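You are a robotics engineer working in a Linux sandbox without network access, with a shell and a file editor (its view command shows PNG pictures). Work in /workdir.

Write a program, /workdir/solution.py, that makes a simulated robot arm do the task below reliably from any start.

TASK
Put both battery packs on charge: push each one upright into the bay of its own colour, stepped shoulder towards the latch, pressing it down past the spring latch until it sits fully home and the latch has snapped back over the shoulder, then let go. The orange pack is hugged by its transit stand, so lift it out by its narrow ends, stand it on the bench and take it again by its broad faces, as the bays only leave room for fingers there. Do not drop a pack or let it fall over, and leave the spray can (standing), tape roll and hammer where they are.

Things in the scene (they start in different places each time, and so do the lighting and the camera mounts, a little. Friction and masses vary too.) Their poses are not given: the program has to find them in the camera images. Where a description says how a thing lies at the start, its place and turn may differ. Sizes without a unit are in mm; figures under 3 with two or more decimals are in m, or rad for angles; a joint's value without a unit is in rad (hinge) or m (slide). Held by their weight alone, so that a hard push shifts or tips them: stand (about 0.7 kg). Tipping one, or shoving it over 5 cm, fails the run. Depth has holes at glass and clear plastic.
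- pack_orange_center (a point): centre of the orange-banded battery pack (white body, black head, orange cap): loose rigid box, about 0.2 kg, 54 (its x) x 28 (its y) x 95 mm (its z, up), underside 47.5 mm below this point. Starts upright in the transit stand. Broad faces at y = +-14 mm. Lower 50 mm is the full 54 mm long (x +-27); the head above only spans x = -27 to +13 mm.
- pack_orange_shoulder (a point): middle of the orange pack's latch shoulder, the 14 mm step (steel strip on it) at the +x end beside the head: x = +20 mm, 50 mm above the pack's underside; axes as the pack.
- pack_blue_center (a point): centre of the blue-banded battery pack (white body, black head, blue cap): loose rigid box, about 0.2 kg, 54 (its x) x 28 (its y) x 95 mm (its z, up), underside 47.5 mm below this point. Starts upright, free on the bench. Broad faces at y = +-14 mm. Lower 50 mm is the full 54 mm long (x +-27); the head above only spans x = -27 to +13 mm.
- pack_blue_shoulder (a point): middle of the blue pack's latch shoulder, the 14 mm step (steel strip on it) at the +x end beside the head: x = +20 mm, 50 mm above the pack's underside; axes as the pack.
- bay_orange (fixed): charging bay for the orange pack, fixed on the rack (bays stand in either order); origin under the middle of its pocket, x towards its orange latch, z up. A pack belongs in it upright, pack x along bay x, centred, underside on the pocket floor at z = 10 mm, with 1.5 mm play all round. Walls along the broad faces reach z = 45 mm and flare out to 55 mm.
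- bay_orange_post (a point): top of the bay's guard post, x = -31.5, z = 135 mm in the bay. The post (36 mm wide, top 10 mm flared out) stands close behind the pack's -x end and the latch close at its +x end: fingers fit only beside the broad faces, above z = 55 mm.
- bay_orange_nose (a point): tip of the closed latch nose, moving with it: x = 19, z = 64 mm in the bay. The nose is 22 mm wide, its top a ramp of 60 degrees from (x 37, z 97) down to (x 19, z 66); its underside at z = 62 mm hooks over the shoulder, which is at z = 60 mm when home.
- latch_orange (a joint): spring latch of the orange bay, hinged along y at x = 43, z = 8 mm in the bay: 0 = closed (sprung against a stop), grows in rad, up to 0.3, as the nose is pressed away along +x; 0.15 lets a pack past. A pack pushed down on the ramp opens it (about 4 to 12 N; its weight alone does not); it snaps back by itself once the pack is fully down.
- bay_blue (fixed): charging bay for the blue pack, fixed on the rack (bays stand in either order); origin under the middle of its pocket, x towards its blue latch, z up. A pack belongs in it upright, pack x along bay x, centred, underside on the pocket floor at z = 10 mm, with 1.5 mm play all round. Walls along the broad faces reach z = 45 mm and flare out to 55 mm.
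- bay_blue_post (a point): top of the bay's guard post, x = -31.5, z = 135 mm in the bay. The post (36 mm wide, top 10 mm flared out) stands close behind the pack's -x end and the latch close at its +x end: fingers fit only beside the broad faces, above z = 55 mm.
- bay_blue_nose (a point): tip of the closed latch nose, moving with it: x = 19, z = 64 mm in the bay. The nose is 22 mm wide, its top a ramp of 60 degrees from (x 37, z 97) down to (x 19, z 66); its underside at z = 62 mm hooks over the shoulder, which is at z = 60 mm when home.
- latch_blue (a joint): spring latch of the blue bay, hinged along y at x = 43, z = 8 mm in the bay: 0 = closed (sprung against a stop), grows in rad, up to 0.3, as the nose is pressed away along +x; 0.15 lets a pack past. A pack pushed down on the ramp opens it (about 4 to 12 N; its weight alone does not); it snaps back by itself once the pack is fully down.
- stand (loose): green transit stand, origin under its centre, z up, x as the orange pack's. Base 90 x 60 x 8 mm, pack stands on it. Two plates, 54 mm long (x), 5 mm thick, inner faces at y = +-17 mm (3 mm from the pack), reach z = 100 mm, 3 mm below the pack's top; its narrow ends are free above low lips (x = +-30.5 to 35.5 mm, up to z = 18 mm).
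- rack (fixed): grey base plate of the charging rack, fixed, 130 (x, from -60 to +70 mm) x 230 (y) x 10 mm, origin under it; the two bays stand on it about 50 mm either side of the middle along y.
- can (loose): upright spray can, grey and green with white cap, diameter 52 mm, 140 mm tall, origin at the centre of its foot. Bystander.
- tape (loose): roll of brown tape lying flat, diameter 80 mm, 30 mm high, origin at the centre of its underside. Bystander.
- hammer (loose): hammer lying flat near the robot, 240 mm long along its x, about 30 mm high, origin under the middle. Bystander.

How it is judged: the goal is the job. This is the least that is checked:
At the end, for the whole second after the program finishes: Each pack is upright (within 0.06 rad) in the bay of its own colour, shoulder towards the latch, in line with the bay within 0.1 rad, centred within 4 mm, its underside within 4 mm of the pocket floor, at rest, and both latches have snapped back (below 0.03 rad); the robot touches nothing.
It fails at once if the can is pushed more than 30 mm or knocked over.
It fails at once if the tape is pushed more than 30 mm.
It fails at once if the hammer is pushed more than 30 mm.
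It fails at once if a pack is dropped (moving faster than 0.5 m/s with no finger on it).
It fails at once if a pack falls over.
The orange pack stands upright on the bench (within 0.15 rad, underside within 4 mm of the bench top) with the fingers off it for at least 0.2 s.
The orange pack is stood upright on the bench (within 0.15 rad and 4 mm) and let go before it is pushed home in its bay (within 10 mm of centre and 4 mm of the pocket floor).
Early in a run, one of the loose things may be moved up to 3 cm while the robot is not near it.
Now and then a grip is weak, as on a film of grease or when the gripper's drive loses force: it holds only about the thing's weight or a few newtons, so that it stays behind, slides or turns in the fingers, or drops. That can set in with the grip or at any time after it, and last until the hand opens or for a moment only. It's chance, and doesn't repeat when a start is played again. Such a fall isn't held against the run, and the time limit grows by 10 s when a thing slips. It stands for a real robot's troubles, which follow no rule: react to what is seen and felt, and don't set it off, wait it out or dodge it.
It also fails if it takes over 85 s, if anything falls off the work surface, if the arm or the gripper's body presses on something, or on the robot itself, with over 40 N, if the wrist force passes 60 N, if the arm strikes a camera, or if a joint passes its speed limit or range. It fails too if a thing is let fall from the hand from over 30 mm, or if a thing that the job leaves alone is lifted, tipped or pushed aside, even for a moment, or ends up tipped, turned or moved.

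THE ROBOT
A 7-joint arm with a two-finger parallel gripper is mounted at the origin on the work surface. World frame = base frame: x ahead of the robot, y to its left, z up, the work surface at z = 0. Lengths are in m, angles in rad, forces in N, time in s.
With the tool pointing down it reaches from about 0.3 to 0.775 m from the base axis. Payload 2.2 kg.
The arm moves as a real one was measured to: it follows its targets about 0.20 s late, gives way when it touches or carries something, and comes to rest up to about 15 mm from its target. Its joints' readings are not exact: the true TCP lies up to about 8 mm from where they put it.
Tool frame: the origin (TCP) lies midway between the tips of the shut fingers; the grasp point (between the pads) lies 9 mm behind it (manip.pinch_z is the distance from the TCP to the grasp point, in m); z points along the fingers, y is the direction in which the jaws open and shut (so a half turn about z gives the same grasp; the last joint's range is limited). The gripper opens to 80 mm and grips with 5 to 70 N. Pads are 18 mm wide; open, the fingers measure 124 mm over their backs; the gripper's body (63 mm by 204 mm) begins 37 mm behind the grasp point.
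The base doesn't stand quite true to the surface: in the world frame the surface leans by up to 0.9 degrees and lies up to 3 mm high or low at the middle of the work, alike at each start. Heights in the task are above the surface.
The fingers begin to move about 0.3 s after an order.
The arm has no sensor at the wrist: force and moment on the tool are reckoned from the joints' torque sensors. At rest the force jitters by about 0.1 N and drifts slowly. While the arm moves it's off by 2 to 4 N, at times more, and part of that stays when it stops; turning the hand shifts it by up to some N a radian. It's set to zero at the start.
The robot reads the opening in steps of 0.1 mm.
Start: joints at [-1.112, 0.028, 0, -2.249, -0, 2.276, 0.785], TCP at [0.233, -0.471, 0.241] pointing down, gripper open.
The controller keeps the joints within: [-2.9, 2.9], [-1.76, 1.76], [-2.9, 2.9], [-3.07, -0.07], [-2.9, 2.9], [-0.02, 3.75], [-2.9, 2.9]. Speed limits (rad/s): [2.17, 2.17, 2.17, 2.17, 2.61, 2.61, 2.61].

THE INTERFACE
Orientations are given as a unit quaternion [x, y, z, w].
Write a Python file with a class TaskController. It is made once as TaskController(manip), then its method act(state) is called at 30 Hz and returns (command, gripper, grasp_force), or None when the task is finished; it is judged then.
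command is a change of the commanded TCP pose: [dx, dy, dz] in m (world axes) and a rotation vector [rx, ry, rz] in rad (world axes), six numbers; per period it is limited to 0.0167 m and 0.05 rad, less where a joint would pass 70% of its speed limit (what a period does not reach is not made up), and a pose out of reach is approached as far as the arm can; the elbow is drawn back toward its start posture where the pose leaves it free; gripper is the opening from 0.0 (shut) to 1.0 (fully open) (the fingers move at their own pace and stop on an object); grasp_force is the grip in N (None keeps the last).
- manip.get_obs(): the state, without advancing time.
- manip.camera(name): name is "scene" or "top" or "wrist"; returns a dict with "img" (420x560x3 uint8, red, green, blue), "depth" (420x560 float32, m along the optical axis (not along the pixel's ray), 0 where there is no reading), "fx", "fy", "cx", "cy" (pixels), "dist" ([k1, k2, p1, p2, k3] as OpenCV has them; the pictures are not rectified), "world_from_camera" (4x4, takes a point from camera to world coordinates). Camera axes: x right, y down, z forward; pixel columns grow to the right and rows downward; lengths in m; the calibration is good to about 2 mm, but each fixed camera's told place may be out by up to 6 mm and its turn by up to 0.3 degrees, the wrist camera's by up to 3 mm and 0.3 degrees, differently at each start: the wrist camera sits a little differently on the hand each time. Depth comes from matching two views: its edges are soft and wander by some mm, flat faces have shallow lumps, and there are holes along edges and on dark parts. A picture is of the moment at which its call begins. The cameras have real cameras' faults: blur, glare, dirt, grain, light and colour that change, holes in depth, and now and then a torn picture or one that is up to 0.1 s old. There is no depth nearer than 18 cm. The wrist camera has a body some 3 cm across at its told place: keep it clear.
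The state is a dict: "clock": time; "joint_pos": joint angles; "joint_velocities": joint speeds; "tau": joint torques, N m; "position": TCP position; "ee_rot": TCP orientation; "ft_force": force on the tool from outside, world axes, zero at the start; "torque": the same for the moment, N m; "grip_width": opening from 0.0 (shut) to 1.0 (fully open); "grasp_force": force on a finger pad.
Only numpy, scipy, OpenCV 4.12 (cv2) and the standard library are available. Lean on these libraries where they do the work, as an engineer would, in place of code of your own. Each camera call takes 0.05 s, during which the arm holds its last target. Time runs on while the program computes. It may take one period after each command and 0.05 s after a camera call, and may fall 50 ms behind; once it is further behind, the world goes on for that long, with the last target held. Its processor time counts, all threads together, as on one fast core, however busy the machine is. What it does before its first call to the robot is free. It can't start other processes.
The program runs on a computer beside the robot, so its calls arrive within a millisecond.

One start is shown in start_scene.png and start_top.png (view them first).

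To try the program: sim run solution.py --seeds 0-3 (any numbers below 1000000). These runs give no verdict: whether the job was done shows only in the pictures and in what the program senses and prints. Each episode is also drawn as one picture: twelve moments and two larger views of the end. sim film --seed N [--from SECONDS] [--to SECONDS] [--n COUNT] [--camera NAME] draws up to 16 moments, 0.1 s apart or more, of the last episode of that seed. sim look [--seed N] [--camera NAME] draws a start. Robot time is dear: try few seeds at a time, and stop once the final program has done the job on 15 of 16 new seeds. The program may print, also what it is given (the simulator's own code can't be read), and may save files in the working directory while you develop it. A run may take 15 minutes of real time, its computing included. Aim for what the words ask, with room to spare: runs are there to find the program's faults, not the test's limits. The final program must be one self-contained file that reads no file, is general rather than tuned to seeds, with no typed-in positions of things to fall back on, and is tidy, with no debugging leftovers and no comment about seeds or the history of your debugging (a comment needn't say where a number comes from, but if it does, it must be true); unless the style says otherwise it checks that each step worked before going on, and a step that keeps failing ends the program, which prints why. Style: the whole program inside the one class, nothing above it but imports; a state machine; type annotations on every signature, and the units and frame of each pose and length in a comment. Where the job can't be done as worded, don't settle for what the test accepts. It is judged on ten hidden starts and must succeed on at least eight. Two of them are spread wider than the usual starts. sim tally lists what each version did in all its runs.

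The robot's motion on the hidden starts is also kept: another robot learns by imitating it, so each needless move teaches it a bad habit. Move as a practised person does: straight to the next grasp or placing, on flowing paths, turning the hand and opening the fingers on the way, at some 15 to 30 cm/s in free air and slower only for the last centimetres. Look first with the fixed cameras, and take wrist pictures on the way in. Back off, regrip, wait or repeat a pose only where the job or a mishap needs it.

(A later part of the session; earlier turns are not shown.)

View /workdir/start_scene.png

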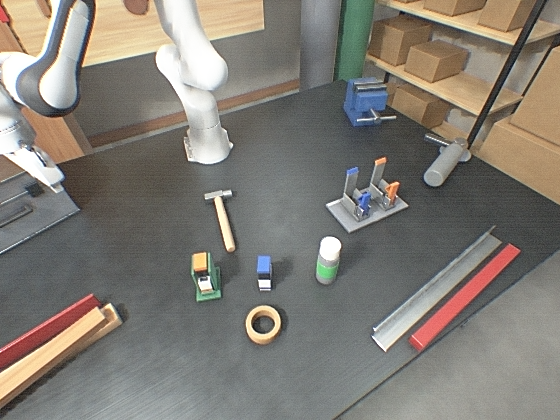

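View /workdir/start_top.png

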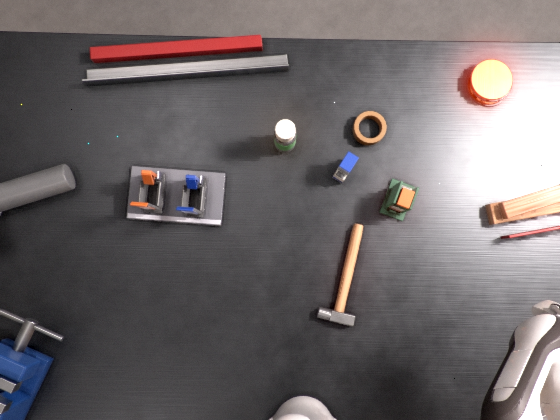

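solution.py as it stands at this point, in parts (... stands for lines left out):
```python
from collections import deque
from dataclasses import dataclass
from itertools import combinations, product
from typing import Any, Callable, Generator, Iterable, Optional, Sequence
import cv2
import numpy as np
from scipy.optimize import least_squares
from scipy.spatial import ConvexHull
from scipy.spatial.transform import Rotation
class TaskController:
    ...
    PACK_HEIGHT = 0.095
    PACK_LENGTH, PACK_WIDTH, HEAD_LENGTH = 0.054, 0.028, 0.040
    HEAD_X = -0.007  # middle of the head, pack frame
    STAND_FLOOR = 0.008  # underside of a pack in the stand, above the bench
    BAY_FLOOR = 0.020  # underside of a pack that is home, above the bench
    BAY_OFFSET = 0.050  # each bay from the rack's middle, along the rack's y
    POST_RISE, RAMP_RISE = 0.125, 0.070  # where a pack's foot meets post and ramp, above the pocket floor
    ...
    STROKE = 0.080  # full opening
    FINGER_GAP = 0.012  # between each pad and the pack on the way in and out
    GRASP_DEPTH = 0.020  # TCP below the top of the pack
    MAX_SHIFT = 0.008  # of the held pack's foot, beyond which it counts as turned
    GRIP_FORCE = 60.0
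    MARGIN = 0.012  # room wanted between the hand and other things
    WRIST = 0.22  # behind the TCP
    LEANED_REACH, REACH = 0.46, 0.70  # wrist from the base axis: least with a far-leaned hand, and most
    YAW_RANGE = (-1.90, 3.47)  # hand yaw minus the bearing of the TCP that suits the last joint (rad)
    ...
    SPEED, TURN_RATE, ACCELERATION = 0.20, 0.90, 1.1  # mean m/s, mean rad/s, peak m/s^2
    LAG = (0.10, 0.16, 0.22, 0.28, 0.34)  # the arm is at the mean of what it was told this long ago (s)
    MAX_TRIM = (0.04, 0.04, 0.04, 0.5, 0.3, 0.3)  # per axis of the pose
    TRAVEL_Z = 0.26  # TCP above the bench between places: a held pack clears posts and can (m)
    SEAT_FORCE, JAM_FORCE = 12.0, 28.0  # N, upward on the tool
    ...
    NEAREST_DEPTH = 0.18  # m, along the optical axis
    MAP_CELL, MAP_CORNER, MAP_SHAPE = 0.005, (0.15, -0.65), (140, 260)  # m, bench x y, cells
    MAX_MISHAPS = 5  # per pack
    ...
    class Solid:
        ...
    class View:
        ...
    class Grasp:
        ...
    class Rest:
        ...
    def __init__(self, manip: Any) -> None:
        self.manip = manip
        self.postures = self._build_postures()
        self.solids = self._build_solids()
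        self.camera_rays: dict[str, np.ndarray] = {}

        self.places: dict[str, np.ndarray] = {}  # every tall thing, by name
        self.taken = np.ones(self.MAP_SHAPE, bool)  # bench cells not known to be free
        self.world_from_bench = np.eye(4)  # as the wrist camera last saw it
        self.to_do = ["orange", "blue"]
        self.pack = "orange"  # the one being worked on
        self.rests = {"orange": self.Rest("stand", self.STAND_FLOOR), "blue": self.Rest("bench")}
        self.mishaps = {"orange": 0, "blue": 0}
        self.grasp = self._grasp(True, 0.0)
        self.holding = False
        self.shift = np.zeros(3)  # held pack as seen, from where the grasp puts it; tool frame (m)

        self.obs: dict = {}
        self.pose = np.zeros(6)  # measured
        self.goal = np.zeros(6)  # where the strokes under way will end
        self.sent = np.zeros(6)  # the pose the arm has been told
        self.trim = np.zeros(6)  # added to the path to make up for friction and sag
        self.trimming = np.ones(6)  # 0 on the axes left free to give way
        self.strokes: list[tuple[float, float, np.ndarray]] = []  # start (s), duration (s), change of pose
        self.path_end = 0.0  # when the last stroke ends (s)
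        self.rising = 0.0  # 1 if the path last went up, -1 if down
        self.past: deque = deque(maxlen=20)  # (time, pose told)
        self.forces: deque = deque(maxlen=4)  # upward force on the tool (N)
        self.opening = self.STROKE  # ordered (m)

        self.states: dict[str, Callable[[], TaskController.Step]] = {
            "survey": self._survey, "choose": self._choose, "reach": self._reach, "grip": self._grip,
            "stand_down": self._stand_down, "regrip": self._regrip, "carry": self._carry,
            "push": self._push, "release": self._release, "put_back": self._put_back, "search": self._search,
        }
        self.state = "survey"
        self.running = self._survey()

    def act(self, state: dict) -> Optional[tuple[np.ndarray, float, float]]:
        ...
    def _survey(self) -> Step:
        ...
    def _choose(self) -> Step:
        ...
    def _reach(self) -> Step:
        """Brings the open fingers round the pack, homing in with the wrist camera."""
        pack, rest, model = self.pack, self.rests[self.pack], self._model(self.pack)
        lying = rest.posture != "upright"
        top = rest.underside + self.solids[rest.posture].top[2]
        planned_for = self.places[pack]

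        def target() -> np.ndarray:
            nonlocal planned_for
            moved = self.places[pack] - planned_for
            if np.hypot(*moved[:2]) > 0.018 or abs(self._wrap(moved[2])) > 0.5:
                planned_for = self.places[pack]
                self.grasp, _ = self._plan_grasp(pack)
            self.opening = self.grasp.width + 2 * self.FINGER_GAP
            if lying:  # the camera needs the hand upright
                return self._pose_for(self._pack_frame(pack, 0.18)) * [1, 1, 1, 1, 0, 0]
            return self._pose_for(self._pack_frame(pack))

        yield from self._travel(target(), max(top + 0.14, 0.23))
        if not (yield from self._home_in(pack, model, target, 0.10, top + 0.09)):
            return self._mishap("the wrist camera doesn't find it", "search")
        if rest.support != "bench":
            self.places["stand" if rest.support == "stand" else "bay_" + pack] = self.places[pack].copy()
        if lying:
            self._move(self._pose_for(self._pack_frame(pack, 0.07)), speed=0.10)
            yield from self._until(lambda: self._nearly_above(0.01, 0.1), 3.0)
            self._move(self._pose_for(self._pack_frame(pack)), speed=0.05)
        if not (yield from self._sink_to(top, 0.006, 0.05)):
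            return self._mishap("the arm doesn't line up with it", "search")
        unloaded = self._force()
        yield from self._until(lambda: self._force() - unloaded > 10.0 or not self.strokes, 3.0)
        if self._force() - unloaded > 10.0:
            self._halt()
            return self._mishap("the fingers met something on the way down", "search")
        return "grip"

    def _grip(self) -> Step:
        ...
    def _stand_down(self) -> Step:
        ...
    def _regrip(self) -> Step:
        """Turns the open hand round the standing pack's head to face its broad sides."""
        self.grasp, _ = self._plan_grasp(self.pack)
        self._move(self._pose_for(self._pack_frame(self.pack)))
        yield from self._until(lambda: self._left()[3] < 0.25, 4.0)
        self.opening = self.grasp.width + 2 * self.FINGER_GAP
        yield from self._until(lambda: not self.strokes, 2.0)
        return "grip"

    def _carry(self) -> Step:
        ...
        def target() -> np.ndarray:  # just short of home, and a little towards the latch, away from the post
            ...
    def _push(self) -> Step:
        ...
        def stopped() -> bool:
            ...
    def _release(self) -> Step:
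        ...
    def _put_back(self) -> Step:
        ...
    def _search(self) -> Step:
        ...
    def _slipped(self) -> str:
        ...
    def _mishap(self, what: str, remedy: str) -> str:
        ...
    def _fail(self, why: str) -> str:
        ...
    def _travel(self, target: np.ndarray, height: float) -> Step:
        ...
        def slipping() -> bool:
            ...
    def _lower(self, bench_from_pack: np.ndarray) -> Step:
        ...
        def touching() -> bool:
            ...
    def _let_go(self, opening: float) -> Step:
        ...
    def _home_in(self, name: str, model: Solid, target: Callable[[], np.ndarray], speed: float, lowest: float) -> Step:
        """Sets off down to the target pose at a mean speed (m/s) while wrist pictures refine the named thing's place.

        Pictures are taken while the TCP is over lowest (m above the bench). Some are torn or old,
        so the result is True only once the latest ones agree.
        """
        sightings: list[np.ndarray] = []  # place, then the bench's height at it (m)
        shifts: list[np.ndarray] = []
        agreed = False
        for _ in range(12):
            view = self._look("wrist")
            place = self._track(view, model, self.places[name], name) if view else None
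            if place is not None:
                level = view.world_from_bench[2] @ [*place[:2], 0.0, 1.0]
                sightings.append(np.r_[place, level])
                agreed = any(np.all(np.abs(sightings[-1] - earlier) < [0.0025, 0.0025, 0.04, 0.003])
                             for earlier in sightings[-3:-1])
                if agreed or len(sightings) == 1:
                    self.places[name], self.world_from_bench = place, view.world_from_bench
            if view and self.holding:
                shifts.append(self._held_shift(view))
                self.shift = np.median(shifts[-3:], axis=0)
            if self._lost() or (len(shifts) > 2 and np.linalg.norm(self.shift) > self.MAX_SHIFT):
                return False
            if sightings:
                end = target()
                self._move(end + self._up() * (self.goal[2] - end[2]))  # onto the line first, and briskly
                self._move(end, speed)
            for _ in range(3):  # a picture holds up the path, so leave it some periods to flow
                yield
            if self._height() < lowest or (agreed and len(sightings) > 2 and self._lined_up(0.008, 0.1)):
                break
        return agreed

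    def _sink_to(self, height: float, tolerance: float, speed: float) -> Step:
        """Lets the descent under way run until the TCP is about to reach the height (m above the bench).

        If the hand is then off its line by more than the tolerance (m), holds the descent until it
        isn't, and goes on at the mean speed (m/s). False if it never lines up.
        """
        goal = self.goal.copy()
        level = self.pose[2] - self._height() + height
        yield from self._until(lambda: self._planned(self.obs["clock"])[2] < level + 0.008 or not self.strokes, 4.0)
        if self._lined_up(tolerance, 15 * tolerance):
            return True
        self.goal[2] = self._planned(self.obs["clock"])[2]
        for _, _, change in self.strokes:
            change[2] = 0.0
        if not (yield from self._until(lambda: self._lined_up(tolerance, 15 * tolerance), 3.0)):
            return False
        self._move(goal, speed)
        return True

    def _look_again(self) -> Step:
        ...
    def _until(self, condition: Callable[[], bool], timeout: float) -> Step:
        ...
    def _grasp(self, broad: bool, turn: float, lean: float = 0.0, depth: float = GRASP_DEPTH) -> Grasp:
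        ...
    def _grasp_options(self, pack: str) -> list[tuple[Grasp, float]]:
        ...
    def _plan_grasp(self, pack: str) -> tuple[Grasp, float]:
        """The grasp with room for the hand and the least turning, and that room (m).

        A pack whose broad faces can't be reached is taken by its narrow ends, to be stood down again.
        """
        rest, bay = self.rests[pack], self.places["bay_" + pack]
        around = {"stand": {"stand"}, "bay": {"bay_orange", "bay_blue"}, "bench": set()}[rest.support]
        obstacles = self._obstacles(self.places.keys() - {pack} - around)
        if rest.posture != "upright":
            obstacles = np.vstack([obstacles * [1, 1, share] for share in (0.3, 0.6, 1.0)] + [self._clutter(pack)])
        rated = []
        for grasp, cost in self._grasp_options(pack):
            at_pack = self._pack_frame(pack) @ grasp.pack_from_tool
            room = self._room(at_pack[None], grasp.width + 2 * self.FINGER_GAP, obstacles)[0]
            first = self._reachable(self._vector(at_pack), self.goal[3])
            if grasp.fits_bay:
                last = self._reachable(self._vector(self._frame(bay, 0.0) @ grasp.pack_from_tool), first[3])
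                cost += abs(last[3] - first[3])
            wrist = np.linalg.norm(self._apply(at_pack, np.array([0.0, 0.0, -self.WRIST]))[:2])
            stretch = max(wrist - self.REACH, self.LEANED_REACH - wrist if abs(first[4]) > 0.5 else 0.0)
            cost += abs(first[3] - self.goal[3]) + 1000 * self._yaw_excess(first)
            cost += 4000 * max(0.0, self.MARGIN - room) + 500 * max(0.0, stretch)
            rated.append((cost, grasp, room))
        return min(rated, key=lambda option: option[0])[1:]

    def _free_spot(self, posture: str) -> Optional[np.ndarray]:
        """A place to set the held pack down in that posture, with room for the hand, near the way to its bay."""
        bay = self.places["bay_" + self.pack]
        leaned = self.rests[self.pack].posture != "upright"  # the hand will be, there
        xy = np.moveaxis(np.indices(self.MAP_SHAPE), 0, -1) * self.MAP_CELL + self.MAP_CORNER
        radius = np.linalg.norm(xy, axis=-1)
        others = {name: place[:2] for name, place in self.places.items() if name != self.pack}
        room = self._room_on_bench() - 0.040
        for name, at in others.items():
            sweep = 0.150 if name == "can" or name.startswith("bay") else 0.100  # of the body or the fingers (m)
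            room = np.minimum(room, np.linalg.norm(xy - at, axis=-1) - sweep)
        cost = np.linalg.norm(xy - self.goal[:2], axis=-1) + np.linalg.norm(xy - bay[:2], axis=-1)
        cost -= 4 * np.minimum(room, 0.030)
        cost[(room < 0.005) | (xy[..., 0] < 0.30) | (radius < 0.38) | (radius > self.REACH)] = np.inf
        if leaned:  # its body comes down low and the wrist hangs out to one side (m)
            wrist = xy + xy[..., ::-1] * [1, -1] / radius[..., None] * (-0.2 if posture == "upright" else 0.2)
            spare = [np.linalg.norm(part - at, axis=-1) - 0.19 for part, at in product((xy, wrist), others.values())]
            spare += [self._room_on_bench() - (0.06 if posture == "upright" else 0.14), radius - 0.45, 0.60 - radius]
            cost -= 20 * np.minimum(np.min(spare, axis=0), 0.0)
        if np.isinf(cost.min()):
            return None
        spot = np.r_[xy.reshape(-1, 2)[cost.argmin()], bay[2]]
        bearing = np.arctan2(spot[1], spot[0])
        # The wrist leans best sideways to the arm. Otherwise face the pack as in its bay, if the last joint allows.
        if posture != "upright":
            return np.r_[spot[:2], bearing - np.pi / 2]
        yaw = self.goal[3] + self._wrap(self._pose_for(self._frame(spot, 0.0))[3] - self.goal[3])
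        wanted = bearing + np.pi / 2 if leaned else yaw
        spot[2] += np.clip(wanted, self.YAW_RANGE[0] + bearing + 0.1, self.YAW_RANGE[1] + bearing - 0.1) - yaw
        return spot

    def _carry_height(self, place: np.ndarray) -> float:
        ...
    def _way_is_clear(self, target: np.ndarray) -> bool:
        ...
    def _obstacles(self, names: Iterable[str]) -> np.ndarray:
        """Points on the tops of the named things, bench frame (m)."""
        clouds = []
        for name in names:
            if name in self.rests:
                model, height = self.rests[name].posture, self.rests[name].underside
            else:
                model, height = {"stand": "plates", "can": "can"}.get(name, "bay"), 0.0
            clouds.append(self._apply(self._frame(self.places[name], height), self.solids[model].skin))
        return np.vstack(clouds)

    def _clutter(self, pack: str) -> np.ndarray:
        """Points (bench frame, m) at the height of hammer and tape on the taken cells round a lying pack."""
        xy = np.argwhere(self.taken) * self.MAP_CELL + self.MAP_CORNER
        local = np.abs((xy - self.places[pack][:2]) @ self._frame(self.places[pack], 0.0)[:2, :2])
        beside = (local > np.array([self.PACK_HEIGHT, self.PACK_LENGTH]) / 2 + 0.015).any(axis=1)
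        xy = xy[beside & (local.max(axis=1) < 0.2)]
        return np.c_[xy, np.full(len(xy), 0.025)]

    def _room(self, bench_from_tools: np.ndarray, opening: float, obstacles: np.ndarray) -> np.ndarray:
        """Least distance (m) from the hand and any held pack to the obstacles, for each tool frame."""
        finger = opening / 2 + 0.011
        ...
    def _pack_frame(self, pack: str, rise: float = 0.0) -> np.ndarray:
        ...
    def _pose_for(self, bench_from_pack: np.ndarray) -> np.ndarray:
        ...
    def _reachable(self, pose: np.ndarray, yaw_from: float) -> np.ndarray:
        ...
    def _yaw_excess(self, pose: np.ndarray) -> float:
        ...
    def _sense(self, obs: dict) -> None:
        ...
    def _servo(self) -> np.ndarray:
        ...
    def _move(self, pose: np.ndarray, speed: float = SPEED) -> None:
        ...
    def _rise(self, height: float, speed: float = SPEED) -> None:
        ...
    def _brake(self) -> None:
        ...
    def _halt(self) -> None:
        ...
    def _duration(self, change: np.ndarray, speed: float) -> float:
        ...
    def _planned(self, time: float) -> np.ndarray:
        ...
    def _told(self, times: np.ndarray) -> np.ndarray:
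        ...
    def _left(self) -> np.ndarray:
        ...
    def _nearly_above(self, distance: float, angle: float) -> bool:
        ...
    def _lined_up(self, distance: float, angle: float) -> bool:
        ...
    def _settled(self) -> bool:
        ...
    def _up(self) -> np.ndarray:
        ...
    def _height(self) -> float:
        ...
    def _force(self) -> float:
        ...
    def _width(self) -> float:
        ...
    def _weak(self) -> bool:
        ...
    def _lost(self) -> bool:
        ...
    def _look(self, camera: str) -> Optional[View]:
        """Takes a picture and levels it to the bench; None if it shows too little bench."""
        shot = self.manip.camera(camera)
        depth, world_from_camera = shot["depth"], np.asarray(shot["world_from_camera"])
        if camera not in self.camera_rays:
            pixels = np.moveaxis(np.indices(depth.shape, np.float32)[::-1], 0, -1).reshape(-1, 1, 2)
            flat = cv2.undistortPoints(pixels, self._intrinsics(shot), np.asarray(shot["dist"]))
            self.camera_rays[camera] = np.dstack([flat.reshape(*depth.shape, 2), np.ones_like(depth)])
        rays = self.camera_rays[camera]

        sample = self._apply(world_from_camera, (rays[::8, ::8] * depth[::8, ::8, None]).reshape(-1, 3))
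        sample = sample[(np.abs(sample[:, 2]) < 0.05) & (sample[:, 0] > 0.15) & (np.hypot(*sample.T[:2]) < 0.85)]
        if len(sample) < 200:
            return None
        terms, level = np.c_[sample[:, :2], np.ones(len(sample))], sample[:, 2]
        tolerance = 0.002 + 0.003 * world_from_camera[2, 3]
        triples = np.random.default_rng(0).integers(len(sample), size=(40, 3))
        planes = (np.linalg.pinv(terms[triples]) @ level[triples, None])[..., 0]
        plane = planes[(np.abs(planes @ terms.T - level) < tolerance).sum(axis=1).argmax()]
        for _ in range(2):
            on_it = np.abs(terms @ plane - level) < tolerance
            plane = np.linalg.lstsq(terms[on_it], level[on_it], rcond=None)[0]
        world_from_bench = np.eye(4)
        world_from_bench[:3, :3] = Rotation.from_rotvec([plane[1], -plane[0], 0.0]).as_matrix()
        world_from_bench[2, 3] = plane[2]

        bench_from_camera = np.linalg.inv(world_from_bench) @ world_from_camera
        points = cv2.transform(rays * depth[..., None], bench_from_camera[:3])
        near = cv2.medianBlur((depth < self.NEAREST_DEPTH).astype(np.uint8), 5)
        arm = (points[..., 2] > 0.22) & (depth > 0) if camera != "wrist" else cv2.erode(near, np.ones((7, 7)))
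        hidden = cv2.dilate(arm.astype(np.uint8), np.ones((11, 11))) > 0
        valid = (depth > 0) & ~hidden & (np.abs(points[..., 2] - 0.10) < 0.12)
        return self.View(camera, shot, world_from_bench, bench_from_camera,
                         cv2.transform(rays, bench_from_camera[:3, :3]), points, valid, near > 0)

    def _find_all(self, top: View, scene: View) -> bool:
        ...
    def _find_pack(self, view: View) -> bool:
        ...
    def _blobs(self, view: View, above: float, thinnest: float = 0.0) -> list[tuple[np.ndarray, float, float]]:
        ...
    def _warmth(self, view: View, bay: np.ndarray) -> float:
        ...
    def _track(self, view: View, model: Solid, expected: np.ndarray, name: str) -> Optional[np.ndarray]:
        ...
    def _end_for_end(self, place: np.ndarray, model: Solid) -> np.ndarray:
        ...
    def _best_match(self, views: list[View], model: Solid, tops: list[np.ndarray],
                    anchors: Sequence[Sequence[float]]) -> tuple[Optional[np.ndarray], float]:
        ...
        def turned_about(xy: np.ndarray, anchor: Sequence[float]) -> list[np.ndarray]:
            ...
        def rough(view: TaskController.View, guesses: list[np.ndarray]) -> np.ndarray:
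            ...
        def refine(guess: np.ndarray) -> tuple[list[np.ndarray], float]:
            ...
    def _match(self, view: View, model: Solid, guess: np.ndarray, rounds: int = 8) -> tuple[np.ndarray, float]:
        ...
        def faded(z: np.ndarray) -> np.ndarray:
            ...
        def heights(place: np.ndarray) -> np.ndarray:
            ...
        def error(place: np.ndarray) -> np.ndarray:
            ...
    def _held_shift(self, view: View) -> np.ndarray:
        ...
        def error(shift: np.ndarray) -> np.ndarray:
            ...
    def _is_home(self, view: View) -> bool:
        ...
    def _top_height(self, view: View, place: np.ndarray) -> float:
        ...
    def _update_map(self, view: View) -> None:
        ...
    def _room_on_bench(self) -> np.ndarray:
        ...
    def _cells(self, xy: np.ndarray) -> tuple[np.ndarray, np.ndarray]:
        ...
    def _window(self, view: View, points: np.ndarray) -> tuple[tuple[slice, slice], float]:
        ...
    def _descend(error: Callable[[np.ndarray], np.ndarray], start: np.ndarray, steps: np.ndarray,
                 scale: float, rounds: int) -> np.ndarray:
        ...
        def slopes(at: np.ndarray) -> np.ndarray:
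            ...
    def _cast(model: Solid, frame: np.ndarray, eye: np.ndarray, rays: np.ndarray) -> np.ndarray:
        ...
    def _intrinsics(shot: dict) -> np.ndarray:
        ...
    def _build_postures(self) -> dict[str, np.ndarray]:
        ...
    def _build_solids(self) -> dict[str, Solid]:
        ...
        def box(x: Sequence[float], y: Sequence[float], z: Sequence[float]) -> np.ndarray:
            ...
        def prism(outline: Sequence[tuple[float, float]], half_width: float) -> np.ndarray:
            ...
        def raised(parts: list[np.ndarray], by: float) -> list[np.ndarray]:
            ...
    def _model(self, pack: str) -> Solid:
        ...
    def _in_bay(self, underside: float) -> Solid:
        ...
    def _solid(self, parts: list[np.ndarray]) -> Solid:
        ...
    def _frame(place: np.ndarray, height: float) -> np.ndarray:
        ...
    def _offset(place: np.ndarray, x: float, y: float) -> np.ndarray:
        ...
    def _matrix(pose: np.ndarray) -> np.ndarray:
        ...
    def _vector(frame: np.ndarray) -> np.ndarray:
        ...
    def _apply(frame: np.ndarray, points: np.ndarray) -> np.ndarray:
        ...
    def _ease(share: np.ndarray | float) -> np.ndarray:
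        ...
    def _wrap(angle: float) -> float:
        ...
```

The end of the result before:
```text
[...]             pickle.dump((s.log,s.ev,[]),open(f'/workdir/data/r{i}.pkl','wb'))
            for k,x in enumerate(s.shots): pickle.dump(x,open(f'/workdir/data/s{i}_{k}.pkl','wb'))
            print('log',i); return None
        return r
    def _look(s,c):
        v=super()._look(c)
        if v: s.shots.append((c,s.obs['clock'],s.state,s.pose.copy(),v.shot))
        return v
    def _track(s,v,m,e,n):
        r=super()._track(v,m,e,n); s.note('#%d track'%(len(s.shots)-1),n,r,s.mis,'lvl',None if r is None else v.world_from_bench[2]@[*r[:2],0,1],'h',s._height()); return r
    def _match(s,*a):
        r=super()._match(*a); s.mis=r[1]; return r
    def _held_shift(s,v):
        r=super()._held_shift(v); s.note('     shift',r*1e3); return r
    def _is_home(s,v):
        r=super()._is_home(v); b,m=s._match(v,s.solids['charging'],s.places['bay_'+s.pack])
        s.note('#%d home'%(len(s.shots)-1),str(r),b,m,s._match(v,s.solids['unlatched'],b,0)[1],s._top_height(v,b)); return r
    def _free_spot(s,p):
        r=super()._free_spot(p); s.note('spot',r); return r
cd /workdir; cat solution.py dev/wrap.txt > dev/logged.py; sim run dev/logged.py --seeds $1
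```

```bash
cd /workdir && cat > dev/e90.py <<'EOF'
from ed import *
rep('''        self.taken = np.ones(self.MAP_SHAPE, bool)''','''        self.seen_close: set[str] = set()  # those whose place comes from the wrist camera
        self.disagreement = np.zeros(2)  # from a place by the top camera to the same by the wrist camera (m)
        self.doubt = np.zeros(2)  # how far the places not seen close may yet be out, bench x y (m)
        self.taken = np.ones(self.MAP_SHAPE, bool)''')
between('''        planned_for = self.places[pack]

        def target''','''            self.opening = self.grasp.width + 2 * self.FINGER_GAP
            if lying:''','''        planned_yaw = self.places[pack][2]

        def target() -> np.ndarray:
            nonlocal planned_yaw
            cramped = self._room_to_grasp(pack, self.grasp, self._obstacles_round(pack)) < self.MARGIN / 4
            if cramped or abs(self._wrap(self.places[pack][2] - planned_yaw)) > 0.5:
                planned_yaw = self.places[pack][2]
                self.grasp, _ = self._plan_grasp(pack)
''')
rep('''            self.places["stand" if rest.support == "stand" else "bay_" + pack] = self.places[pack].copy()
''','''            holder = "stand" if rest.support == "stand" else "bay_" + pack
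            self.places[holder] = self.places[pack].copy()
            self.seen_close.add(holder)
''')
rep('''        if not (yield from self._sink_to(top, 0.006, 0.05)):
''','''        if not ((yield from self._sink_to(top + 0.04, 0.02, 0.08)) and (yield from self._sink_to(top, 0.006, 0.05))):
''')
rep('''                    self.places[name], self.world_from_bench = place, view.world_from_bench
''','''                    self._correct(name, place)
                    self.world_from_bench = view.world_from_bench
''')
rep('''    def _sink_to(self''','''    def _correct(self, name: str, place: np.ndarray) -> None:
        """Takes the wrist camera's place for the named thing, and passes the change on to things not seen close.

        A bay can't have moved, so there the cameras disagree, about the other things too. A pack
        may have been moved instead, which leaves the others in doubt.
        """
        change = (place - self.places[name])[:2]
        self.places[name] = place
        self.seen_close.add(name)
        if not name.startswith("bay"):
            self.doubt += change
            return
        self.disagreement, self.doubt = self.disagreement + change, np.zeros(2)
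        for other in self.places.keys() - self.seen_close:
            self.places[other] = self.places[other] + [*change, 0.0]

    def _sink_to(self''')
between('''        rest, bay = self.rests[pack], self.places["bay_" + pack]
        around =''','''            first = self._reachable''','''        bay, obstacles = self.places["bay_" + pack], self._obstacles_round(pack)
        rated = []
        for grasp, cost in self._grasp_options(pack):
            at_pack = self._pack_frame(pack) @ grasp.pack_from_tool
            room = self._room_to_grasp(pack, grasp, obstacles)
''')
rep('''    def _free_spot(self''','''    def _room_to_grasp(self, pack: str, grasp: Grasp, obstacles: np.ndarray) -> float:
        """Least distance (m) from the open hand, placed round the pack, to the obstacles (bench frame, m)."""
        at_pack = self._pack_frame(pack) @ grasp.pack_from_tool
        return self._room(at_pack[None], grasp.width + 2 * self.FINGER_GAP, obstacles)[0]

    def _free_spot(self''')
rep('''            clouds.append(self._apply(self._frame(self.places[name], height), self.solids[model].skin))
        return np.vstack(clouds)
''','''            clouds.append(self._apply(self._frame(self.places[name], height), self.solids[model].skin))
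            if name not in self.seen_close:
                clouds.append(clouds[-1] + [*self.doubt, 0.0])
        return np.vstack(clouds)

    def _obstacles_round(self, pack: str) -> np.ndarray:
        """Points (bench frame, m) that the hand must avoid as it takes the pack."""
        rest = self.rests[pack]
        holder = {"stand": {"stand"}, "bay": {"bay_orange", "bay_blue"}, "bench": set()}[rest.support]
        points = self._obstacles(self.places.keys() - {pack} - holder)
        if rest.posture == "upright":
            return points
        return np.vstack([points * [1, 1, share] for share in (0.3, 0.6, 1.0)] + [self._clutter(pack)])
''')
rep('''np.asarray(shot["world_from_camera"])
''','''np.array(shot["world_from_camera"])
        if camera == "top":
            world_from_camera[:2, 3] += self.disagreement
''')
save()
EOF
cat dev/ed.py; python3 dev/e90.py && sed -n '/def _reach/,/def _grip/p;/def _plan_grasp/,/def _free_spot/p' solution.py; cat >> dev/wrap.txt <<'EOF'
    def _plan_grasp(s,p):
        r=super()._plan_grasp(p); s.note('plan',p,str(r[0].fits_bay),r[0].pack_from_tool[:3,2],r[1],'doubt',s.doubt,'dis',s.disagreement); return r
EOF
awk 'length>120{print FILENAME": "FNR": "length}' solution.py
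```

```text
s=open('/workdir/solution.py').read()
def rep(a,b):
    global s
    assert s.count(a)==1,(s.count(a),a)
    s=s.replace(a,b)
def between(a,b,new):
    global s
    i=s.index(a);j=s.index(b,i);s=s[:i]+new+s[j:]
def save(): open('/workdir/solution.py','w').write(s)
    def _reach(self) -> Step:
        """Brings the open fingers round the pack, homing in with the wrist camera."""
        pack, rest, model = self.pack, self.rests[self.pack], self._model(self.pack)
        lying = rest.posture != "upright"
        top = rest.underside + self.solids[rest.posture].top[2]
        planned_yaw = self.places[pack][2]

        def target() -> np.ndarray:
            nonlocal planned_yaw
            cramped = self._room_to_grasp(pack, self.grasp, self._obstacles_round(pack)) < self.MARGIN / 4
            if cramped or abs(self._wrap(self.places[pack][2] - planned_yaw)) > 0.5:
                planned_yaw = self.places[pack][2]
                self.grasp, _ = self._plan_grasp(pack)
            self.opening = self.grasp.width + 2 * self.FINGER_GAP
            if lying:  # the camera needs the hand upright
                return self._pose_for(self._pack_frame(pack, 0.18)) * [1, 1, 1, 1, 0, 0]
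            return self._pose_for(self._pack_frame(pack))

        yield from self._travel(target(), max(top + 0.14, 0.23))
        if not (yield from self._home_in(pack, model, target, 0.10, top + 0.09)):
            return self._mishap("the wrist camera doesn't find it", "search")
        if rest.support != "bench":
            holder = "stand" if rest.support == "stand" else "bay_" + pack
            self.places[holder] = self.places[pack].copy()
            self.seen_close.add(holder)
        if lying:
            self._move(self._pose_for(self._pack_frame(pack, 0.07)), speed=0.10)
            yield from self._until(lambda: self._nearly_above(0.01, 0.1), 3.0)
            self._move(self._pose_for(self._pack_frame(pack)), speed=0.05)
        if not ((yield from self._sink_to(top + 0.04, 0.02, 0.08)) and (yield from self._sink_to(top, 0.006, 0.05))):
            return self._mishap("the arm doesn't line up with it", "search")
        unloaded = self._force()
        yield from self._until(lambda: self._force() - unloaded > 10.0 or not self.strokes, 3.0)
        if self._force() - unloaded > 10.0:
            self._halt()
            return self._mishap("the fingers met something on the way down", "search")
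        return "grip"

    def _grip(self) -> Step:
    def _plan_grasp(self, pack: str) -> tuple[Grasp, float]:
        """The grasp with room for the hand and the least turning, and that room (m).

        A pack whose broad faces can't be reached is taken by its narrow ends, to be stood down again.
        """
        bay, obstacles = self.places["bay_" + pack], self._obstacles_round(pack)
        rated = []
        for grasp, cost in self._grasp_options(pack):
            at_pack = self._pack_frame(pack) @ grasp.pack_from_tool
            room = self._room_to_grasp(pack, grasp, obstacles)
            first = self._reachable(self._vector(at_pack), self.goal[3])
            if grasp.fits_bay:
                last = self._reachable(self._vector(self._frame(bay, 0.0) @ grasp.pack_from_tool), first[3])
                cost += abs(last[3] - first[3])
            wrist = np.linalg.norm(self._apply(at_pack, np.array([0.0, 0.0, -self.WRIST]))[:2])
            stretch = max(wrist - self.REACH, self.LEANED_REACH - wrist if abs(first[4]) > 0.5 else 0.0)
            cost += abs(first[3] - self.goal[3]) + 1000 * self._yaw_excess(first)
            cost += 4000 * max(0.0, self.MARGIN - room) + 500 * max(0.0, stretch)
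            rated.append((cost, grasp, room))
        return min(rated, key=lambda option: option[0])[1:]

    def _room_to_grasp(self, pack: str, grasp: Grasp, obstacles: np.ndarray) -> float:
        """Least distance (m) from the open hand, placed round the pack, to the obstacles (bench frame, m)."""
        at_pack = self._pack_frame(pack) @ grasp.pack_from_tool
        return self._room(at_pack[None], grasp.width + 2 * self.FINGER_GAP, obstacles)[0]

    def _free_spot(self, posture: str) -> Optional[np.ndarray]:
    def _reachable(self, pose: np.ndarray, yaw_from: float) -> np.ndarray:
        """The pose with whole turns added to its yaw so that the last joint can get there."""
        turns = [pose + [0, 0, 0, 2 * np.pi * n, 0, 0] for n in (-1, 0, 1)]
        return min(turns, key=lambda turned: 100 * self._yaw_excess(turned) + abs(turned[3] - yaw_from))

    def _yaw_excess(self, pose: np.ndarray) -> float:
        """How far (rad) the pose's yaw lies outside the range that suits the last joint."""
        yaw = pose[3] - np.arctan2(pose[1], pose[0])
        return max(0.0, self.YAW_RANGE[0] - yaw, yaw - self.YAW_RANGE[1])

    # ------------------------------------------------------------------ arm

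    def _sense(self, obs: dict) -> None:
        frame = np.eye(4)
        frame[:3, :3], frame[:3, 3] = Rotation.from_quat(obs["ee_rot"]).as_matrix(), obs["position"]
        pose = self._vector(frame)
        pose[3] = self.pose[3] + self._wrap(pose[3] - self.pose[3])
        if not self.obs:
            self.goal, self.sent = pose.copy(), pose.copy()
            self.past.append((obs["clock"], pose.copy()))
        self.obs, self.pose = obs, pose
        self.forces.append(obs["ft_force"][2])
        self.strokes = [stroke for stroke in self.strokes if stroke[0] + stroke[1] > obs["clock"]]

    def _servo(self) -> np.ndarray:
        """The command that follows the path, trimmed by how far the arm falls short of what it was told."""
        now = self.obs["clock"]
        planned = self._planned(now)
        period = min(now - self.past[-1][0], 0.1)

        # The shortfall is only telling while the arm is slow along that axis.
        recent = self._told(now - np.array([0.0, *self.LAG]))
        spread = np.ptp(recent, axis=0) / self.LAG[-1]
        haste = np.r_[np.full(2, np.hypot(*spread[:2])) / 0.05, spread[2] / 0.04, spread[3:] / 0.3]
        shortfall = recent[1:].mean(axis=0) - self.pose
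        self.trim += self.trimming * (shortfall - self.trim) * period / 0.2 / (1 + haste ** 2)
        self.trim = np.clip(self.trim, -np.array(self.MAX_TRIM), self.MAX_TRIM)

        # Friction in the joints swings the tool outward while it rises and inward while it sinks.
        climb = planned[2] - self._planned(now - 0.03)[2]
        self.rising = np.clip(self.rising + climb / 0.002, -1.0, 1.0)
        inward, tilt = 0.0017 * self.rising + 0.012 * climb / 0.03, 0.011 * self.rising
        bearing = np.arctan2(planned[1], planned[0])
        friction = np.array([-inward * np.cos(bearing), -inward * np.sin(bearing), 0.0015 * self.rising, 0.0,
                             tilt * np.cos(planned[3] - bearing), tilt * np.sin(planned[3] - bearing)])

        change = planned + self.trim + friction - self.sent
        change[:3] *= 0.0165 / max(np.linalg.norm(change[:3]), 0.0165)
        change[3:] *= 0.049 / max(np.linalg.norm(change[3:]), 0.049)
        before, self.sent = self._matrix(self.sent), self.sent + change
        self.past.append((now, self.sent - friction))
        turn = Rotation.from_matrix(self._matrix(self.sent)[:3, :3] @ before[:3, :3].T)
        return np.r_[change[:3], turn.as_rotvec()]

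    def _move(self, pose: np.ndarray, speed: float = SPEED) -> None:
        """Adds a stroke that ends the path at the pose; speed (m/s) is its mean."""
        change = pose - self.goal
        self.strokes.append((self.obs["clock"], self._duration(change, speed), change))
        self.path_end = max(start + length for start, length, _ in self.strokes)
        self.goal = pose.copy()

    def _rise(self, height: float, speed: float = SPEED) -> None:
        """Adds a stroke square to the bench that ends with the TCP at the height (m) above it."""
        self.trimming[:] = 1.0
        self._move(self.goal + self._up() * (height - self._height() - self._up() @ (self.goal - self.pose)), speed)

    def _brake(self) -> None:
        """Ends the path where it has got to; the arm coasts on to there."""
        self.goal, self.path_end = self._planned(self.obs["clock"]), self.obs["clock"]
        self.strokes.clear()

    def _halt(self) -> None:
        """Ends the path where the arm is, which takes the load off whatever it presses on."""
        self.strokes.clear()
        self.goal, self.path_end = self.pose.copy(), self.obs["clock"]
        self.trimming[:] = 0.0

    def _duration(self, change: np.ndarray, speed: float) -> float:
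        length, turn = np.linalg.norm(change[:3]), np.linalg.norm(change[3:])
        return max(length / speed, np.sqrt(6 * length / self.ACCELERATION), turn / self.TURN_RATE, 0.25)

    def _planned(self, time: float) -> np.ndarray:
        """The path's pose at a time (s) from now on."""
        return self.goal - sum((1 - self._ease((time - start) / length)) * change
                               for start, length, change in self.strokes)

    def _told(self, times: np.ndarray) -> np.ndarray:
        """The poses the arm had been told at past times (s)."""
        stamps, poses = zip(*self.past)
        return np.array(poses)[np.maximum(np.searchsorted(stamps, times, "right") - 1, 0)]

    def _left(self) -> np.ndarray:
        """Size of what is left of the strokes under way, per axis of the pose."""
        return np.abs(self.goal - self._planned(self.obs["clock"]))

    def _nearly_above(self, distance: float, angle: float) -> bool:
        """Whether the path is within the distance (m, sideways) and angle (rad) of its end."""
        left = self._left()
        return np.hypot(*left[:2]) < distance and left[3:].max() < angle

    def _lined_up(self, distance: float, angle: float) -> bool:
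        """Whether the hand is within the distance (m) and angle (rad) of the upright line through the goal."""
        off = self.pose - self.goal
        return np.hypot(*(off[:3] @ self.world_from_bench[:3, :2])) < distance and np.abs(off[3:]).max() < angle

    def _settled(self) -> bool:
        """Whether the arm has had the time to finish every stroke."""
        return self.obs["clock"] > self.path_end + self.LAG[-1]

    def _up(self) -> np.ndarray:
        """The change of pose that moves the TCP 1 m square away from the bench."""
        return np.r_[self.world_from_bench[:3, 2], 0.0, 0.0, 0.0]

    def _height(self) -> float:
        """TCP above the bench (m)."""
        return float(self.world_from_bench[:3, 2] @ (self.pose[:3] - self.world_from_bench[:3, 3]))

    def _force(self) -> float:
        """Upward force on the tool (N). Its zero wanders, so only changes count."""
        return float(np.mean(self.forces))

    def _width(self) -> float:
        """Between the pads (m)."""
        return self.obs["grip_width"] * self.STROKE

    def _weak(self) -> bool:
        return self.obs["grasp_force"] < self.GRIP_FORCE / 2

    def _lost(self) -> bool:
        return self.holding and self._width() < self.grasp.width - 0.005

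    # ------------------------------------------------------------------ seeing

    def _look(self, camera: str) -> Optional[View]:
        """Takes a picture and levels it to the bench; None if it shows too little bench."""
        shot = self.manip.camera(camera)
        depth, world_from_camera = shot["depth"], np.array(shot["world_from_camera"])
        if camera == "top":
            world_from_camera[:2, 3] += self.disagreement
        if camera not in self.camera_rays:
            pixels = np.moveaxis(np.indices(depth.shape, np.float32)[::-1], 0, -1).reshape(-1, 1, 2)
            flat = cv2.undistortPoints(pixels, self._intrinsics(shot), np.asarray(shot["dist"]))
            self.camera_rays[camera] = np.dstack([flat.reshape(*depth.shape, 2), np.ones_like(depth)])
        rays = self.camera_rays[camera]

        sample = self._apply(world_from_camera, (rays[::8, ::8] * depth[::8, ::8, None]).reshape(-1, 3))
        sample = sample[(np.abs(sample[:, 2]) < 0.05) & (sample[:, 0] > 0.15) & (np.hypot(*sample.T[:2]) < 0.85)]
        if len(sample) < 200:
            return None
        terms, level = np.c_[sample[:, :2], np.ones(len(sample))], sample[:, 2]
        tolerance = 0.002 + 0.003 * world_from_camera[2, 3]
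        triples = np.random.default_rng(0).integers(len(sample), size=(40, 3))
        planes = (np.linalg.pinv(terms[triples]) @ level[triples, None])[..., 0]
        plane = planes[(np.abs(planes @ terms.T - level) < tolerance).sum(axis=1).argmax()]
        for _ in range(2):
            on_it = np.abs(terms @ plane - level) < tolerance
            plane = np.linalg.lstsq(terms[on_it], level[on_it], rcond=None)[0]
        world_from_bench = np.eye(4)
        world_from_bench[:3, :3] = Rotation.from_rotvec([plane[1], -plane[0], 0.0]).as_matrix()
        world_from_bench[2, 3] = plane[2]

        bench_from_camera = np.linalg.inv(world_from_bench) @ world_from_camera
        points = cv2.transform(rays * depth[..., None], bench_from_camera[:3])
        near = cv2.medianBlur((depth < self.NEAREST_DEPTH).astype(np.uint8), 5)
        arm = (points[..., 2] > 0.22) & (depth > 0) if camera != "wrist" else cv2.erode(near, np.ones((7, 7)))
        hidden = cv2.dilate(arm.astype(np.uint8), np.ones((11, 11))) > 0
        valid = (depth > 0) & ~hidden & (np.abs(points[..., 2] - 0.10) < 0.12)
        return self.View(camera, shot, world_from_bench, bench_from_camera,
                         cv2.transform(rays, bench_from_camera[:3, :3]), points, valid, near > 0)

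    def _find_all(self, top: View, scene: View) -> bool:
        """Finds the can, the stand with its pack, the free pack and the bays, and tells the bays' colours."""
        latches = [(0.036, self.BAY_OFFSET), (0.036, -self.BAY_OFFSET)]  # their tops, rack frame (m)
        wanted = (("can", 0.140, 21e-4), ("stand", 0.102, 21e-4), ("upright", 0.095, 11e-4), ("rack", 0.100, 6e-4))
        found = {}
        for name, height, area in wanted:  # height (m) and area (m^2) of the top, as seen from above
            tops = [xy for xy, z, size in self._blobs(top, height - 0.028)
                    if abs(z - height) < 0.015 and 0.4 < size / area < 1.8]
            anchors = latches if name == "rack" else [self.solids[name].top[:2]]
            found[name], misfit = self._best_match([top, scene], self.solids[name], tops, anchors)
            if misfit > 0.35:
                return False
            if name != "rack":  # keep it from merging with, or passing for, a close neighbour
                top.valid &= np.linalg.norm(top.points[..., :2] - found[name][:2], axis=-1) > 0.036
        bays = [self._offset(found["rack"], 0.0, side * self.BAY_OFFSET) for side in (1, -1)]
        bays.sort(key=lambda bay: sum(self._warmth(view, bay) for view in (top, scene)))
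        self.places = {"can": found["can"], "stand": found["stand"], "orange": found["stand"].copy(),
                       "blue": found["upright"], "bay_blue": bays[0], "bay_orange": bays[1]}
< truncated lines 264-354 >
...iew, model, guess, 0)[1] for guess in guesses], 2.0)

        def refine(guess: np.ndarray) -> tuple[list[np.ndarray], float]:
            fits = [self._match(views[0], model, guess)]
            fits += [self._match(view, model, fits[0][0]) for view in views[1:]]
            return [fit[0] for fit in fits], float(np.mean([fits[0][1]] + [min(fit[1], 0.3) for fit in fits[1:]]))

        guesses = [guess for xy, anchor in product(tops, anchors) for guess in turned_about(xy, anchor)]
        if not guesses:
            return None, np.inf
        fits = [refine(guesses[i]) for i in np.argsort(rough(views[0], guesses))[:len(anchors)]]
        if len(anchors) == 1:  # nearly symmetric: now that each view has it centred, try the other turns again
            sweeps = [turned_about(self._offset(place, *anchors[0])[:2], anchors[0]) for place in fits[0][0]]
            fits.append(refine(sweeps[0][np.argmin(sum(map(rough, views, sweeps)))]))
            fits.append(refine(self._end_for_end(min(fits, key=lambda fit: fit[1])[0][0], model)))
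        places, misfit = min(fits, key=lambda fit: fit[1])
        return places[0], misfit

    def _match(self, view: View, model: Solid, guess: np.ndarray, rounds: int = 8) -> tuple[np.ndarray, float]:
        """Moves the model's place from the guess until its rendered heights agree with the view's.

        The misfit is the height that disagrees as a share of the height rendered.
        """
        low = min(0.032, model.top[2] - 0.018)  # leaves out hammer, tape and base plates where it can (m)
        corners = model.corners.copy()
        corners[:, 2] = np.maximum(corners[:, 2], low)
        camera_from_model = np.linalg.inv(view.bench_from_camera) @ self._frame(guess, 0.0)
        window, grain = self._window(view, self._apply(camera_from_model, corners))
        valid = view.valid[window].astype(np.float32)
        if valid.sum() < 50:
            return guess, np.inf

        def faded(z: np.ndarray) -> np.ndarray:
            return z * np.clip((z - low) / 0.015, 0.0, 1.0)

        seen = faded(view.points[window][..., 2])
        eye, rays = view.bench_from_camera[:3, 3], view.rays[window].reshape(-1, 3).T.copy()

        def heights(place: np.ndarray) -> np.ndarray:
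            nearness = self._cast(model, self._frame(place, 0.0), eye, rays)
            return faded(eye[2] + rays[2] / np.maximum(nearness, 1e-3)).reshape(seen.shape)

        def error(place: np.ndarray) -> np.ndarray:
            return cv2.GaussianBlur((heights(place) - seen) * valid, (0, 0), 1.2).ravel()

        steps = 0.7 * grain * np.array([1.0, 1.0, 1 / np.hypot(*corners.T[:2]).max()])
        place = self._descend(error, guess, steps, 0.01, rounds) if rounds else guess
        rendered = heights(place)
        around = cv2.dilate((rendered > 1e-4).astype(np.uint8), np.ones((5, 5))) > 0
        if (valid * (rendered > 1e-4)).sum() < 0.25 * (rendered > 1e-4).sum() + 10:
            return place, np.inf
        return place, float(np.abs(error(place)[around.ravel()]).sum() / (rendered * valid).sum())

    def _held_shift(self, view: View) -> np.ndarray:
        """How far (tool frame, m) the held pack's outline lies from where the grasp puts it.

        The pack is too near for a depth, so the hole it leaves is its outline. A small shift is the
        error of the camera's mount, which the view of the bay shares; a large one is a slip.
        """
        tool_from_camera = np.linalg.inv(self._matrix(self.pose)) @ view.shot["world_from_camera"]
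        tool_from_pack = np.linalg.inv(self.grasp.pack_from_tool)
        pack = self.solids["upright"]
        foot = self._apply(tool_from_pack, pack.corners[pack.corners[:, 2] == 0.0])
        edge = foot[foot[:, 0] > foot[:, 0].mean()]  # the bottom edge that faces the camera
        patch = np.vstack([edge + [0.008, 0.0, 0.0], edge - [0.022, 0.0, 0.0]])
        window, grain = self._window(view, self._apply(np.linalg.inv(tool_from_camera), patch))
        seen = view.near[window].astype(np.float32)
        rays = tool_from_camera[:3, :3] @ self.camera_rays["wrist"][window].reshape(-1, 3).T

        def error(shift: np.ndarray) -> np.ndarray:
            hit = self._cast(pack, tool_from_pack, tool_from_camera[:3, 3] - [*shift, 0.0], rays) > 0
            return cv2.GaussianBlur(hit.reshape(seen.shape) - seen, (0, 0), 1.5).ravel()

        return np.r_[self._descend(error, self.shift[:2], np.full(2, grain), 0.3, 8), 0.0]

    def _is_home(self, view: View) -> bool:
        """Whether the view shows the pack down on the pocket floor, with the nose back over its shoulder."""
        bay, misfit = self._match(view, self.solids["charging"], self.places["bay_" + self.pack])
        latched = misfit < min(0.15, self._match(view, self.solids["unlatched"], bay, 0)[1])
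        return latched and abs(self._top_height(view, bay) - self.PACK_HEIGHT - self.BAY_FLOOR) < 0.003

    def _top_height(self, view: View, place: np.ndarray) -> float:
        """Height (m above the bench) of what is seen over the middle of the head of a pack at the place."""
        middle = self._offset(place, self.HEAD_X, 0.0)
        points = view.points[::2, ::2][view.valid[::2, ::2]]
        heights = points[np.hypot(points[:, 0] - middle[0], points[:, 1] - middle[1]) < 0.009, 2]
        return float(np.median(heights)) if len(heights) > 10 else 0.0

    def _update_map(self, view: View) -> None:
        """Marks the bench cells that the view shows as free or taken."""
        heights = cv2.medianBlur(np.ascontiguousarray(view.points[..., 2]), 3)[view.valid]
        cells = self._cells(view.points[view.valid][:, :2])
        self.taken[cells] = False
        self.taken[cells[0][heights > 0.012], cells[1][heights > 0.012]] = True

    def _room_on_bench(self) -> np.ndarray:
        """For each bench cell, the distance (m) to the nearest one taken."""
        return cv2.distanceTransform((~self.taken).astype(np.uint8), cv2.DIST_L2, 5) * self.MAP_CELL

    def _cells(self, xy: np.ndarray) -> tuple[np.ndarray, np.ndarray]:
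        """Map indices of bench points (m)."""
        index = np.clip(np.rint((xy - self.MAP_CORNER) / self.MAP_CELL), 0, np.subtract(self.MAP_SHAPE, 1))
        return tuple(index.astype(int).T)

    def _window(self, view: View, points: np.ndarray) -> tuple[tuple[slice, slice], float]:
        """A thinned-out window of pixels round the points (camera frame, m), and its grain (m) at them."""
        pixels = (points @ self._intrinsics(view.shot).T)[:, :2] / points[:, 2:]
        pixel_size = points[:, 2].mean() / view.shot["fx"]
        border, size = 0.012 / pixel_size + 2, view.valid.shape[::-1]
        low = np.clip(pixels.min(axis=0) - border, 0, size).astype(int)
        high = np.clip(pixels.max(axis=0) + border, 0, size).astype(int)
        step = max(1, int(np.ceil(np.sqrt(np.prod(high - low) / 3000))))
        return np.s_[low[1]:high[1]:step, low[0]:high[0]:step], pixel_size * step

    @staticmethod
    def _descend(error: Callable[[np.ndarray], np.ndarray], start: np.ndarray, steps: np.ndarray,
                 scale: float, rounds: int) -> np.ndarray:
        """Robust least squares on a rendered error, with slopes taken over steps of about a pixel."""
        def slopes(at: np.ndarray) -> np.ndarray:
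            return np.stack([error(start + (at + e) * steps) - error(start + (at - e) * steps)
                             for e in np.eye(len(at))], axis=1).astype(float) / 2

        origin = np.full(len(start), 5.0)  # sets the size of the first trust region, in steps
        fit = least_squares(lambda at: error(start + (at - origin) * steps).astype(float), origin,
                            lambda at: slopes(at - origin), loss="soft_l1", f_scale=scale,
                            xtol=0.01, ftol=1e-3, max_nfev=rounds)
        return start + (fit.x - origin) * steps

    @staticmethod
    def _cast(model: Solid, frame: np.ndarray, eye: np.ndarray, rays: np.ndarray) -> np.ndarray:
        """One over the depth (1/m) at which each ray (3 x n) from the eye meets the model at the frame; 0 if never."""
        normals = model.planes[..., :3] @ frame[:3, :3].T
        outside = model.planes[..., 3] + normals @ (eye - frame[:3, 3])
        slopes = (-normals / np.where(np.abs(outside) < 1e-6, 1e-6, outside)[..., None]).astype(np.float32)
        rays = rays.astype(np.float32, copy=False)
        nearness = np.zeros(rays.shape[1], np.float32)
        for slope, facing in zip(slopes, outside > -1e-6):
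            enters = (slope[facing] @ rays).min(axis=0, initial=1e3)
            leaves = (slope[~facing] @ rays).max(axis=0, initial=0.0)
            np.maximum(nearness, enters * (enters > leaves), out=nearness)
        return nearness

    @staticmethod
    def _intrinsics(shot: dict) -> np.ndarray:
        return np.array([[shot["fx"], 0.0, shot["cx"]], [0.0, shot["fy"], shot["cy"]], [0.0, 0.0, 1.0]])

    # ------------------------------------------------------------------ shapes and frames

    def _build_postures(self) -> dict[str, np.ndarray]:
        """For each way a pack can rest, the transform from the pack frame to that of its place."""
        postures = {"upright": np.eye(4)}
        for quarter, name in enumerate(("on_front", "on_right", "on_back", "on_left")):
            frame = np.eye(4)
            frame[:3, :3] = Rotation.from_euler("yx", [np.pi / 2, quarter * np.pi / 2]).as_matrix()
            frame[:3, 3] = -self.PACK_HEIGHT / 2, 0.0, (self.PACK_WIDTH if quarter % 2 else self.PACK_LENGTH) / 2
            postures[name] = frame
        return postures

    def _build_solids(self) -> dict[str, Solid]:
        """The things' shapes, each with its origin on the bench. Corners are given in mm."""
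        def box(x: Sequence[float], y: Sequence[float], z: Sequence[float]) -> np.ndarray:
            return np.array(list(product(x, y, z))) / 1000

        def prism(outline: Sequence[tuple[float, float]], half_width: float) -> np.ndarray:
            return np.array([(x, y, z) for x, z in outline for y in (-half_width, half_width)]) / 1000

        def raised(parts: list[np.ndarray], by: float) -> list[np.ndarray]:
            return [part + [0.0, 0.0, by] for part in parts]

        mirror, rack_top = np.array([1, -1, 1]), 0.010
        pack = [box((-27, 27), (-14, 14), (0, 50)), box((-27, 13), (-14, 14), (50, 95))]
        plate = box((-27, 27), (17, 22), (0, 100))
        wall = box((-30, 30), (15.5, 20.5), (0, 45))
        flare = prism([(15.5, 45), (21.5, 55), (25, 53), (19, 43)], 28.5)[:, [1, 0, 2]]
        pocket = raised([wall, wall * mirror, flare, flare * mirror, box((-34.5, -28.5), (-18, 18), (0, 125)),
                         prism([(-28.5, 125), (-35, 136), (-39, 133), (-33, 123)], 18)], rack_top)
        latch = raised([box((40, 46), (-11, 11), (0, 98)),
                        prism([(19, 62), (19, 66), (37, 98), (46, 98), (46, 62)], 11)], rack_top)
        hinge = np.array([0.043, 0.0, 0.008 + rack_top])
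        open_latch = [Rotation.from_euler("y", 0.14).apply(part - hinge) + hinge for part in latch]
        rim = np.arange(12) * np.pi / 6
        shapes = {
            "plates": [plate, plate * mirror],
            "stand": [plate, plate * mirror] + raised(pack, self.STAND_FLOOR),
            "can": [np.array([(26 * np.cos(a), 26 * np.sin(a), z) for a in rim for z in (0, 140)]) / 1000],
            "bay": pocket + latch,
            "rack": [part + [0.0, side * self.BAY_OFFSET, 0.0] for part in pocket + latch for side in (1, -1)],
            "charging": pocket + latch + raised(pack, self.BAY_FLOOR),
            "unlatched": pocket + open_latch + raised(pack, self.BAY_FLOOR),
        }
        for posture, frame in self.postures.items():
            shapes[posture] = [self._apply(frame, part) for part in pack]
        return {name: self._solid(parts) for name, parts in shapes.items()}

    def _model(self, pack: str) -> Solid:
        """The pack as it rests, with the stand or bay round it."""
        rest = self.rests[pack]
        if rest.support == "bay":
            return self._in_bay(rest.underside)
        return self.solids["stand" if rest.support == "stand" else rest.posture]

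    def _in_bay(self, underside: float) -> Solid:
        """A bay with a pack stuck in it, its underside (m) above the bench."""
        stuck = self.solids["unlatched"]
        planes = stuck.planes.copy()
        planes[-2:, :, 3] -= planes[-2:, :, 2] * (underside - self.BAY_FLOOR)  # the pack's two parts come last
        corners = np.vstack([stuck.corners, self.solids["upright"].corners + [0.0, 0.0, underside]])
        return self.Solid(planes, corners, stuck.skin, stuck.top)

    def _solid(self, parts: list[np.ndarray]) -> Solid:
        """The union of the convex hulls of the parts (corners, m)."""
        faces = [np.unique(ConvexHull(part).equations.round(7), axis=0) for part in parts]
        planes = np.array([np.resize(f, (max(map(len, faces)), 4)) for f in faces])
        skin = np.vstack([np.linspace(a, b, 9) for part in parts for a, b in combinations(part, 2)])
        skin = skin[np.argsort(-skin[:, 2] - 0.01 * np.hypot(*skin.T[:2]))]
        _, highest = np.unique(np.rint(skin[:, :2] / 0.006), axis=0, return_index=True)
        corners = np.vstack(parts)
        crown = corners[corners[:, 2] > corners[:, 2].max() - 0.005]
        return self.Solid(planes, corners, skin[highest], np.r_[crown[:, :2].mean(axis=0), crown[:, 2].max()])

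    @staticmethod
    def _frame(place: np.ndarray, height: float) -> np.ndarray:
        """bench_from_thing for a thing at the place, its origin at the height (m)."""
        c, s = np.cos(place[2]), np.sin(place[2])
        return np.array([[c, -s, 0.0, place[0]], [s, c, 0.0, place[1]], [0.0, 0.0, 1.0, height], [0.0, 0.0, 0.0, 1.0]])

    @staticmethod
    def _offset(place: np.ndarray, x: float, y: float) -> np.ndarray:
        """The place moved along its own x and y (m)."""
        c, s = np.cos(place[2]), np.sin(place[2])
        return place + [c * x - s * y, s * x + c * y, 0.0]

    @staticmethod
    def _matrix(pose: np.ndarray) -> np.ndarray:
        frame = np.eye(4)
        frame[:3, :3], frame[:3, 3] = Rotation.from_euler("ZYX", pose[3:] + [0, 0, np.pi]).as_matrix(), pose[:3]
        return frame

    @staticmethod
    def _vector(frame: np.ndarray) -> np.ndarray:
        return np.r_[frame[:3, 3], Rotation.from_matrix(frame[:3, :3] * [1, -1, -1]).as_euler("ZYX")]

    @staticmethod
    def _apply(frame: np.ndarray, points: np.ndarray) -> np.ndarray:
        return points @ frame[:3, :3].T + frame[:3, 3]

    @staticmethod
    def _ease(share: np.ndarray | float) -> np.ndarray:
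        share = np.clip(share, 0.0, 1.0)
        return share * share * (3 - 2 * share)

    @staticmethod
    def _wrap(angle: float) -> float:
        return (angle + np.pi) % (2 * np.pi) - np.pi
solution.py: 527: 122
solution.py: 545: 126
solution.py: 567: 123
solution.py: 949: 124
```

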